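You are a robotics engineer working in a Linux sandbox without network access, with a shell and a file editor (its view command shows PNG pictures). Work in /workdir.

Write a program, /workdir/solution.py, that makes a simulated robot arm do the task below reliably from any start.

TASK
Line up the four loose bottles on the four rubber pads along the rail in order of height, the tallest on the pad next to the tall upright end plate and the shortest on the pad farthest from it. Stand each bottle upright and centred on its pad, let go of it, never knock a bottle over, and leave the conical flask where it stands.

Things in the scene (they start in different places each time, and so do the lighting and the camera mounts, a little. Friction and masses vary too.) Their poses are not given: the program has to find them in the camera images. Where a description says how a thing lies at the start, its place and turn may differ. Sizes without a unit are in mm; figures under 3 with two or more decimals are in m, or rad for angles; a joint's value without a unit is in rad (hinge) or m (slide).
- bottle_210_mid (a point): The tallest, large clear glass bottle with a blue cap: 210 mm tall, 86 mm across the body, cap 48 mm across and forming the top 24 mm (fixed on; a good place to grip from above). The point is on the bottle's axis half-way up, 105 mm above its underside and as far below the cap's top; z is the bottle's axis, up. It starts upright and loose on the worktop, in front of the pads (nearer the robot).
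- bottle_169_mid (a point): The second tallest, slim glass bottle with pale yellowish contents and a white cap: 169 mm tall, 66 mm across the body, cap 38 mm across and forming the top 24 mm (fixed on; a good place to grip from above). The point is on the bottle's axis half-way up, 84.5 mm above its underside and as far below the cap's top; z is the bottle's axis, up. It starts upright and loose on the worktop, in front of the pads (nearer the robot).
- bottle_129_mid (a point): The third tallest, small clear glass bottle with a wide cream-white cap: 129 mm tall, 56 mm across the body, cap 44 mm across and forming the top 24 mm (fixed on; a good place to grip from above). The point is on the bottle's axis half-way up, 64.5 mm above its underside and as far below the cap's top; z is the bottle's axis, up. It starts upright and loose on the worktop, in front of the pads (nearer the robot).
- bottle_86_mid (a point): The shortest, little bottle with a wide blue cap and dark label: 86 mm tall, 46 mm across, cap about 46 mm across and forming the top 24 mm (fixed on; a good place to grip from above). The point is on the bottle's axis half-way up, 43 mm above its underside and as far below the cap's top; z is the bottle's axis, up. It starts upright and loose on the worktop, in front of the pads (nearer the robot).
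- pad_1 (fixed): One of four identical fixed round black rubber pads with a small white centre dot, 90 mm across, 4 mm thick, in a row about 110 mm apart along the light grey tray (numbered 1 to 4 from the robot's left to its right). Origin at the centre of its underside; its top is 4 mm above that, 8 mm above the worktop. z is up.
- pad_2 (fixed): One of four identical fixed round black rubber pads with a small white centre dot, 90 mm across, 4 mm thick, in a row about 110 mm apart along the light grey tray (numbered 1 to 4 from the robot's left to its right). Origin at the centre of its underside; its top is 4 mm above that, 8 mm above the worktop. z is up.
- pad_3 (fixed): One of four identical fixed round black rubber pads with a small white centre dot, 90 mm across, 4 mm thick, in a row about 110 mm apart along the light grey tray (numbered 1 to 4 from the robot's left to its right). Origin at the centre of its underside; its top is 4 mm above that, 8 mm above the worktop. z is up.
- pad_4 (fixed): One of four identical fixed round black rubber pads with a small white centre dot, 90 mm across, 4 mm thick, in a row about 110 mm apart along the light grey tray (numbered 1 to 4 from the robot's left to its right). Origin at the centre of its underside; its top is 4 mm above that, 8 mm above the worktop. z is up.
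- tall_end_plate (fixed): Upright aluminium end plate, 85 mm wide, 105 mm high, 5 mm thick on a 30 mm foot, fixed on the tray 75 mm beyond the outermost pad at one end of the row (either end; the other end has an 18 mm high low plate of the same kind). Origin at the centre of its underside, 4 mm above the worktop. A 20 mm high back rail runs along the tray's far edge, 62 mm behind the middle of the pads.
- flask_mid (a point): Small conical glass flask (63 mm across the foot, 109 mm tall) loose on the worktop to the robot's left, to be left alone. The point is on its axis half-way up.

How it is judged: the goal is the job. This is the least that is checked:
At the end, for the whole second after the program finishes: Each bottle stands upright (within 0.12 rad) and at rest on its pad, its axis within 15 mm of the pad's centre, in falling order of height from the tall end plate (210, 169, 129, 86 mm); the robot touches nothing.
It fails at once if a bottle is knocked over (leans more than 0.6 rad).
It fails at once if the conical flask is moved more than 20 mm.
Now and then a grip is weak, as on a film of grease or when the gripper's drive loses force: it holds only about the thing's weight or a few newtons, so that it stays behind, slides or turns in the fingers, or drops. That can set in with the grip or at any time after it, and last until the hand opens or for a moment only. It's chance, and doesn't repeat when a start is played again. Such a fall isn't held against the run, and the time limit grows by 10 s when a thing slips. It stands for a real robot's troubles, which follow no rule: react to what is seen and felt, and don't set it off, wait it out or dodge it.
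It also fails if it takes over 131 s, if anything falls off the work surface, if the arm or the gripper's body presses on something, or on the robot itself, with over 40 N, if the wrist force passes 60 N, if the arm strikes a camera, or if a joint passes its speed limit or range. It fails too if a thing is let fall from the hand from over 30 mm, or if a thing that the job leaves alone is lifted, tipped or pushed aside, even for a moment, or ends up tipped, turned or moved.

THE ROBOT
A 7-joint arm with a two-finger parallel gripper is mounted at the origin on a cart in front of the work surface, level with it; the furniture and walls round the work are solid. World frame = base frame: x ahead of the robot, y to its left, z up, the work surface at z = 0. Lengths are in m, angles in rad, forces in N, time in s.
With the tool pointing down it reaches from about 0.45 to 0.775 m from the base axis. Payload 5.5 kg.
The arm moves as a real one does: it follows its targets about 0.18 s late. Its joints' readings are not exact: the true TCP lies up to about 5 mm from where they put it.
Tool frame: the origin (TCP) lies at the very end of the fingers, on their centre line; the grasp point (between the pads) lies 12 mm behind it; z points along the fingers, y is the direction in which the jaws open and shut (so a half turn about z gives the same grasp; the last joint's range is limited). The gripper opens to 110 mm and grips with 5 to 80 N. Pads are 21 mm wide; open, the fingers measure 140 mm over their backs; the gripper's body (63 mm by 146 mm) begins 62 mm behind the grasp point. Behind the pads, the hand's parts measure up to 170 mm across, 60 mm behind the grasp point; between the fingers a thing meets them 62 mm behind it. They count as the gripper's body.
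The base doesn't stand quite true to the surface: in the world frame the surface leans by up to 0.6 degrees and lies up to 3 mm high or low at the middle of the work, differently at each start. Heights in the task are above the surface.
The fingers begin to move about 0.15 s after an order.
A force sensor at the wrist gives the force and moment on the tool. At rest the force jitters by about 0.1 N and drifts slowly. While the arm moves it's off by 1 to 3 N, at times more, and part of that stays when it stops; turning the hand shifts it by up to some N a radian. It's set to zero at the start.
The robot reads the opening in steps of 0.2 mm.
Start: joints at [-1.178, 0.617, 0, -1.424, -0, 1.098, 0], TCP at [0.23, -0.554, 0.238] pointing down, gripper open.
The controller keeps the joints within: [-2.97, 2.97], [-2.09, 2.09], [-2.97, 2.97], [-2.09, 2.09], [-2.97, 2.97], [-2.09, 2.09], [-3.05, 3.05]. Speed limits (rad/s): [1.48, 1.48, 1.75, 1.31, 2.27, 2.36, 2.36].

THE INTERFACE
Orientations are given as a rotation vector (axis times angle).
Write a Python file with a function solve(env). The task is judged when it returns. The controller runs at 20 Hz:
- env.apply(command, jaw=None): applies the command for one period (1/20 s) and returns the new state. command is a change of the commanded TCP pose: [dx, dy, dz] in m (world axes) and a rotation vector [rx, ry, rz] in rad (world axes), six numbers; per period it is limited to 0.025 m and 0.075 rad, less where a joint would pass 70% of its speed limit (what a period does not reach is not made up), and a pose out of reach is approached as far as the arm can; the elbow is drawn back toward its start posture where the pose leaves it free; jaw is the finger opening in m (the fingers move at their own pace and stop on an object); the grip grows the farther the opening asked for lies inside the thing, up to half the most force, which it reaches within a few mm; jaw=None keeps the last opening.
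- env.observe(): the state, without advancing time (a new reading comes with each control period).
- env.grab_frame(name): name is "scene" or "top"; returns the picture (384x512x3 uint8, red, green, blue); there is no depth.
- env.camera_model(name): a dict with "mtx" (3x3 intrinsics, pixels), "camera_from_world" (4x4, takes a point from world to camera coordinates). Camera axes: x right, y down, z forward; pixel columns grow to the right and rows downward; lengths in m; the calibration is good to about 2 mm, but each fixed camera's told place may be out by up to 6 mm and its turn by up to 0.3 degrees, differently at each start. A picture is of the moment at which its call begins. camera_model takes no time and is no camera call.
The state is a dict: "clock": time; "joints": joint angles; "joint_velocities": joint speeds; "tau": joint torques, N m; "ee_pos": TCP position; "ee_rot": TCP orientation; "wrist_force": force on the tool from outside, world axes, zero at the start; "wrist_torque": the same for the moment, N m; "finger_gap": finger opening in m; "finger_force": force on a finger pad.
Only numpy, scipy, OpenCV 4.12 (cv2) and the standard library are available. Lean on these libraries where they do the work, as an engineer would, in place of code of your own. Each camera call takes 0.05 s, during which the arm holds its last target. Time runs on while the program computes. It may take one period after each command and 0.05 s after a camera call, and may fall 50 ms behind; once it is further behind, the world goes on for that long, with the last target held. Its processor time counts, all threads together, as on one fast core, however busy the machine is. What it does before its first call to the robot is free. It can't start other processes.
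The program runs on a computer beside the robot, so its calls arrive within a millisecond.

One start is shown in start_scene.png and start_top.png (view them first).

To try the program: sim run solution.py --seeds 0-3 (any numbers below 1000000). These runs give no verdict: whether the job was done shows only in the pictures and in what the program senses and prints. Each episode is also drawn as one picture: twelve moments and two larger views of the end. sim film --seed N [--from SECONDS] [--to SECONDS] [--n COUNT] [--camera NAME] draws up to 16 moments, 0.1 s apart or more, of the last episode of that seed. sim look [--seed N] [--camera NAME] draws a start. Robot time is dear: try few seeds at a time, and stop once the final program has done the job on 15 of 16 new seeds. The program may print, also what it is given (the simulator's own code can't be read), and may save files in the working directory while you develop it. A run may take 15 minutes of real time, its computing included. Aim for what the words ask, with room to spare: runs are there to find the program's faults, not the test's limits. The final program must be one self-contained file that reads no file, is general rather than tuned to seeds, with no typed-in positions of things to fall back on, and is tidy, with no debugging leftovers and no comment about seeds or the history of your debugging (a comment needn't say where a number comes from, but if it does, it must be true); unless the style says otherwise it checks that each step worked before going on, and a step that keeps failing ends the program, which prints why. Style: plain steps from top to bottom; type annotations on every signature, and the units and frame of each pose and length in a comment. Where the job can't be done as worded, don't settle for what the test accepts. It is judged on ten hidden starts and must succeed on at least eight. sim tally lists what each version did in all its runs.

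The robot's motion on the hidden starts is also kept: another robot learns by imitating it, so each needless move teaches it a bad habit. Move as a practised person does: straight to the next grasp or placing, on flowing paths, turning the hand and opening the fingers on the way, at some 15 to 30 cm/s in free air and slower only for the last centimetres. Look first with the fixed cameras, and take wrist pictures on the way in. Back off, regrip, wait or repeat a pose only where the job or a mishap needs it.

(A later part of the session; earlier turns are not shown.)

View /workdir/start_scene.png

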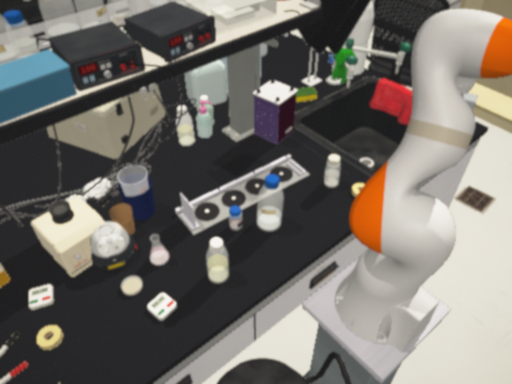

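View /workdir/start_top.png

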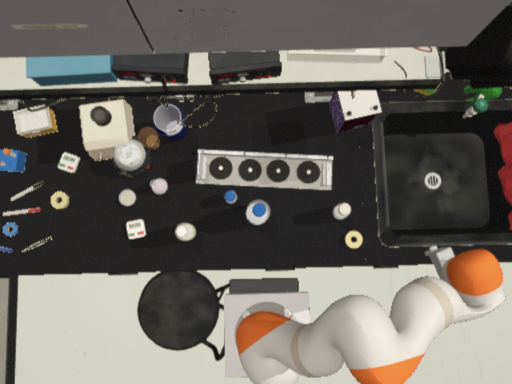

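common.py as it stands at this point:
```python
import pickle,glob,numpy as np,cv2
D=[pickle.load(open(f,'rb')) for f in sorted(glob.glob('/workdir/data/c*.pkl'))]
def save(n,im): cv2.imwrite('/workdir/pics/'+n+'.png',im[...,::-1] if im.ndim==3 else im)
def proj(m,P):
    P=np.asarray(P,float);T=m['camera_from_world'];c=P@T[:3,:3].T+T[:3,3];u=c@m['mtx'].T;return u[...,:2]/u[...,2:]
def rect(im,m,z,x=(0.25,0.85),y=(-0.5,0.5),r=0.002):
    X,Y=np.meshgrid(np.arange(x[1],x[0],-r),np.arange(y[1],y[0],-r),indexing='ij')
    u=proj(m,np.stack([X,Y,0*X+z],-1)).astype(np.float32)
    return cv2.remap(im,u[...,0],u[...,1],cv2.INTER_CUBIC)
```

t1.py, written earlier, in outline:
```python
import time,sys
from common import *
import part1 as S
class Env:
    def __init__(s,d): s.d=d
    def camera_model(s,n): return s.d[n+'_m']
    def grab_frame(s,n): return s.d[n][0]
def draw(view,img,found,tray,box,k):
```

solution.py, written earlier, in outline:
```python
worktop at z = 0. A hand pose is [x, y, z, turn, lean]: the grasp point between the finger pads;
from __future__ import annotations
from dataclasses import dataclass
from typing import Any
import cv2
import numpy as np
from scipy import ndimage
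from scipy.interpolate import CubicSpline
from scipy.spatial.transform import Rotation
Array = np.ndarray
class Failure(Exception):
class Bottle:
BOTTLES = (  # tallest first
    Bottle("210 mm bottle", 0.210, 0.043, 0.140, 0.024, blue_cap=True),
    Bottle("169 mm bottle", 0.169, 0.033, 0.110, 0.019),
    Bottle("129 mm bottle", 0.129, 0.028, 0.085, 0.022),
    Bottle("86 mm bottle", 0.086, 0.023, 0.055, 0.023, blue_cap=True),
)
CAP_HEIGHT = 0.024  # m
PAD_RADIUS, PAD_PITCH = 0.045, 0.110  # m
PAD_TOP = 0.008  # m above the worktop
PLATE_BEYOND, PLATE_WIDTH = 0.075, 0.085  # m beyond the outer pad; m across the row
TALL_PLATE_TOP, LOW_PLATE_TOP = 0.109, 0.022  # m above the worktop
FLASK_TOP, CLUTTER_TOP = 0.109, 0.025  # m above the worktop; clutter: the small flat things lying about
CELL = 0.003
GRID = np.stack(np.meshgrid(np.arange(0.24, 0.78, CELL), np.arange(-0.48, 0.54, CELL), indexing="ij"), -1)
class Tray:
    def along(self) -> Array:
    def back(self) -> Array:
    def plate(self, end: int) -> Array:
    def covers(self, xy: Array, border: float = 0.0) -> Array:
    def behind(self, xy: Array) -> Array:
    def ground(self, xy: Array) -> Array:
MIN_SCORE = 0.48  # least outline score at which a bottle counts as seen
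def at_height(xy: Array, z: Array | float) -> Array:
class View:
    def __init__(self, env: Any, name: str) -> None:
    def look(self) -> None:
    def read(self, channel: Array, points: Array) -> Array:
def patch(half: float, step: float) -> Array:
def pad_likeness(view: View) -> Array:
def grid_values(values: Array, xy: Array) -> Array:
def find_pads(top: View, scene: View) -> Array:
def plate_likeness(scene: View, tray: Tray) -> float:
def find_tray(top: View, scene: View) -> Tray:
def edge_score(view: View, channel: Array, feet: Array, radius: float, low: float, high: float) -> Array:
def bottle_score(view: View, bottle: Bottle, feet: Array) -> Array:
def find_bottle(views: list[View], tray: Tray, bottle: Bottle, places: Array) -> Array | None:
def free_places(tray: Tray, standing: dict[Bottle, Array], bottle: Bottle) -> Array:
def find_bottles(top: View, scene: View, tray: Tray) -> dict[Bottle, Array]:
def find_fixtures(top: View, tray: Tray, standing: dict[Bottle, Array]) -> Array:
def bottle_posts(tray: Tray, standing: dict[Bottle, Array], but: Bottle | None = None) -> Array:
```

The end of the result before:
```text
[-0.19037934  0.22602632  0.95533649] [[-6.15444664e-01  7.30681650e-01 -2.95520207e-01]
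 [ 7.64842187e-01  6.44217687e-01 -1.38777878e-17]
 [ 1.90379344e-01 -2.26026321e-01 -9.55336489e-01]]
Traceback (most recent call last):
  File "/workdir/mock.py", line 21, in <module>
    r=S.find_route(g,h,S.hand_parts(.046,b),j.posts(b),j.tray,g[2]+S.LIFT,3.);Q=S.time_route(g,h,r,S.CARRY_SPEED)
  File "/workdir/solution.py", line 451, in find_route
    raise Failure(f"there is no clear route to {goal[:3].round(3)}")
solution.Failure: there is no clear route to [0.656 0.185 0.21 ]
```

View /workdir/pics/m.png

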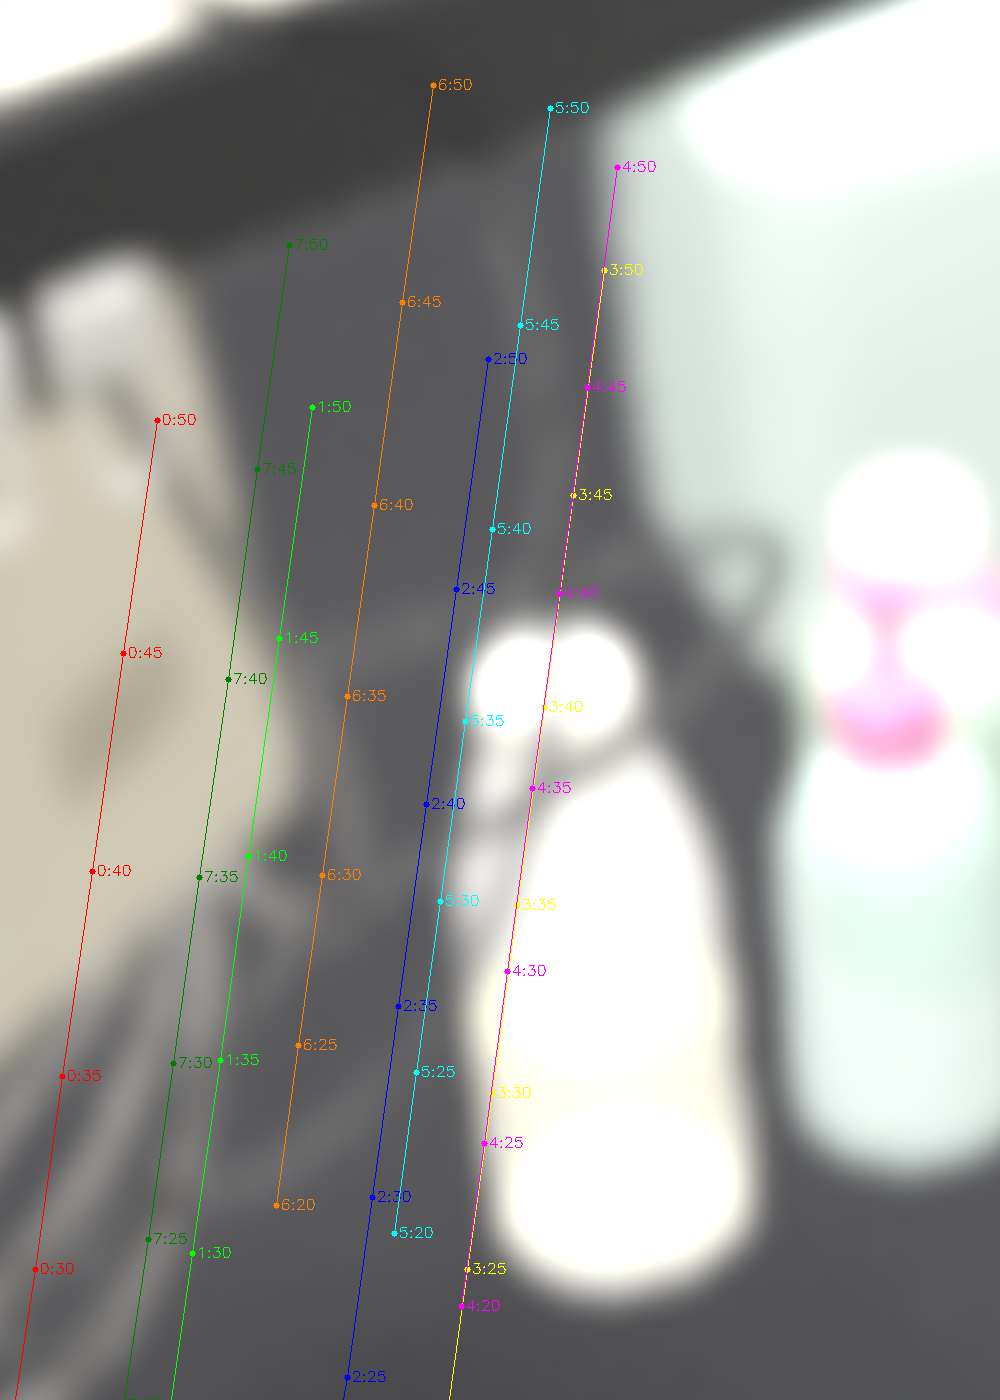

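```bash
cd /workdir; cat > dbg.py <<'E'
from common import *
import solution as S
from t1 import Env
d=D[0];e=Env(d);e.observe=lambda:dict(d['state']);j=S.Job(e);b=S.BOTTLES[0];pad=j.tray.pads[0]
P=S.hand_parts(.08)
g,h=S.choose_hold(j.cap_position(b,j.standing[b]),j.cap_position(b,pad),j.arm.pose,j.tray,P,j.posts(b));print(g,h,S.overreach(np.array([g,h])))
r=np.linspace(g,h,11);print(S.overreach(r),S.overhead_room(r,P,.24))
for l in (10,15,20,25,30):
    p=np.array([[*h[:3],np.radians(t),np.radians(l)] for t in range(40,141,10)]);print(l,S.overhead_room(p,P,.26))
E
python3 dbg.py
```

```text
[0.497 0.038 0.202 1.635 0.279] [0.656 0.185 0.21  1.635 0.279] [0. 0.]
[0. 0. 0. 0. 0. 0. 0. 0. 0. 0. 0.] [0.02 0.02 0.02 0.02 0.02 0.02 0.02 0.02 0.02 0.02 0.02]
10 [-0.035 -0.028 -0.018 -0.005  0.003  0.005  0.007  0.007  0.006  0.005  0.001]
15 [-0.032 -0.023 -0.012  0.     0.011  0.019  0.02   0.02   0.02   0.016  0.007]
20 [-0.028 -0.018 -0.006  0.003  0.012  0.02   0.02   0.02   0.02   0.017  0.008]
25 [-0.023 -0.013 -0.006  0.002  0.011  0.019  0.02   0.02   0.02   0.016  0.007]
30 [-0.019 -0.013 -0.006  0.002  0.011  0.019  0.02   0.02   0.02   0.016  0.007]
```

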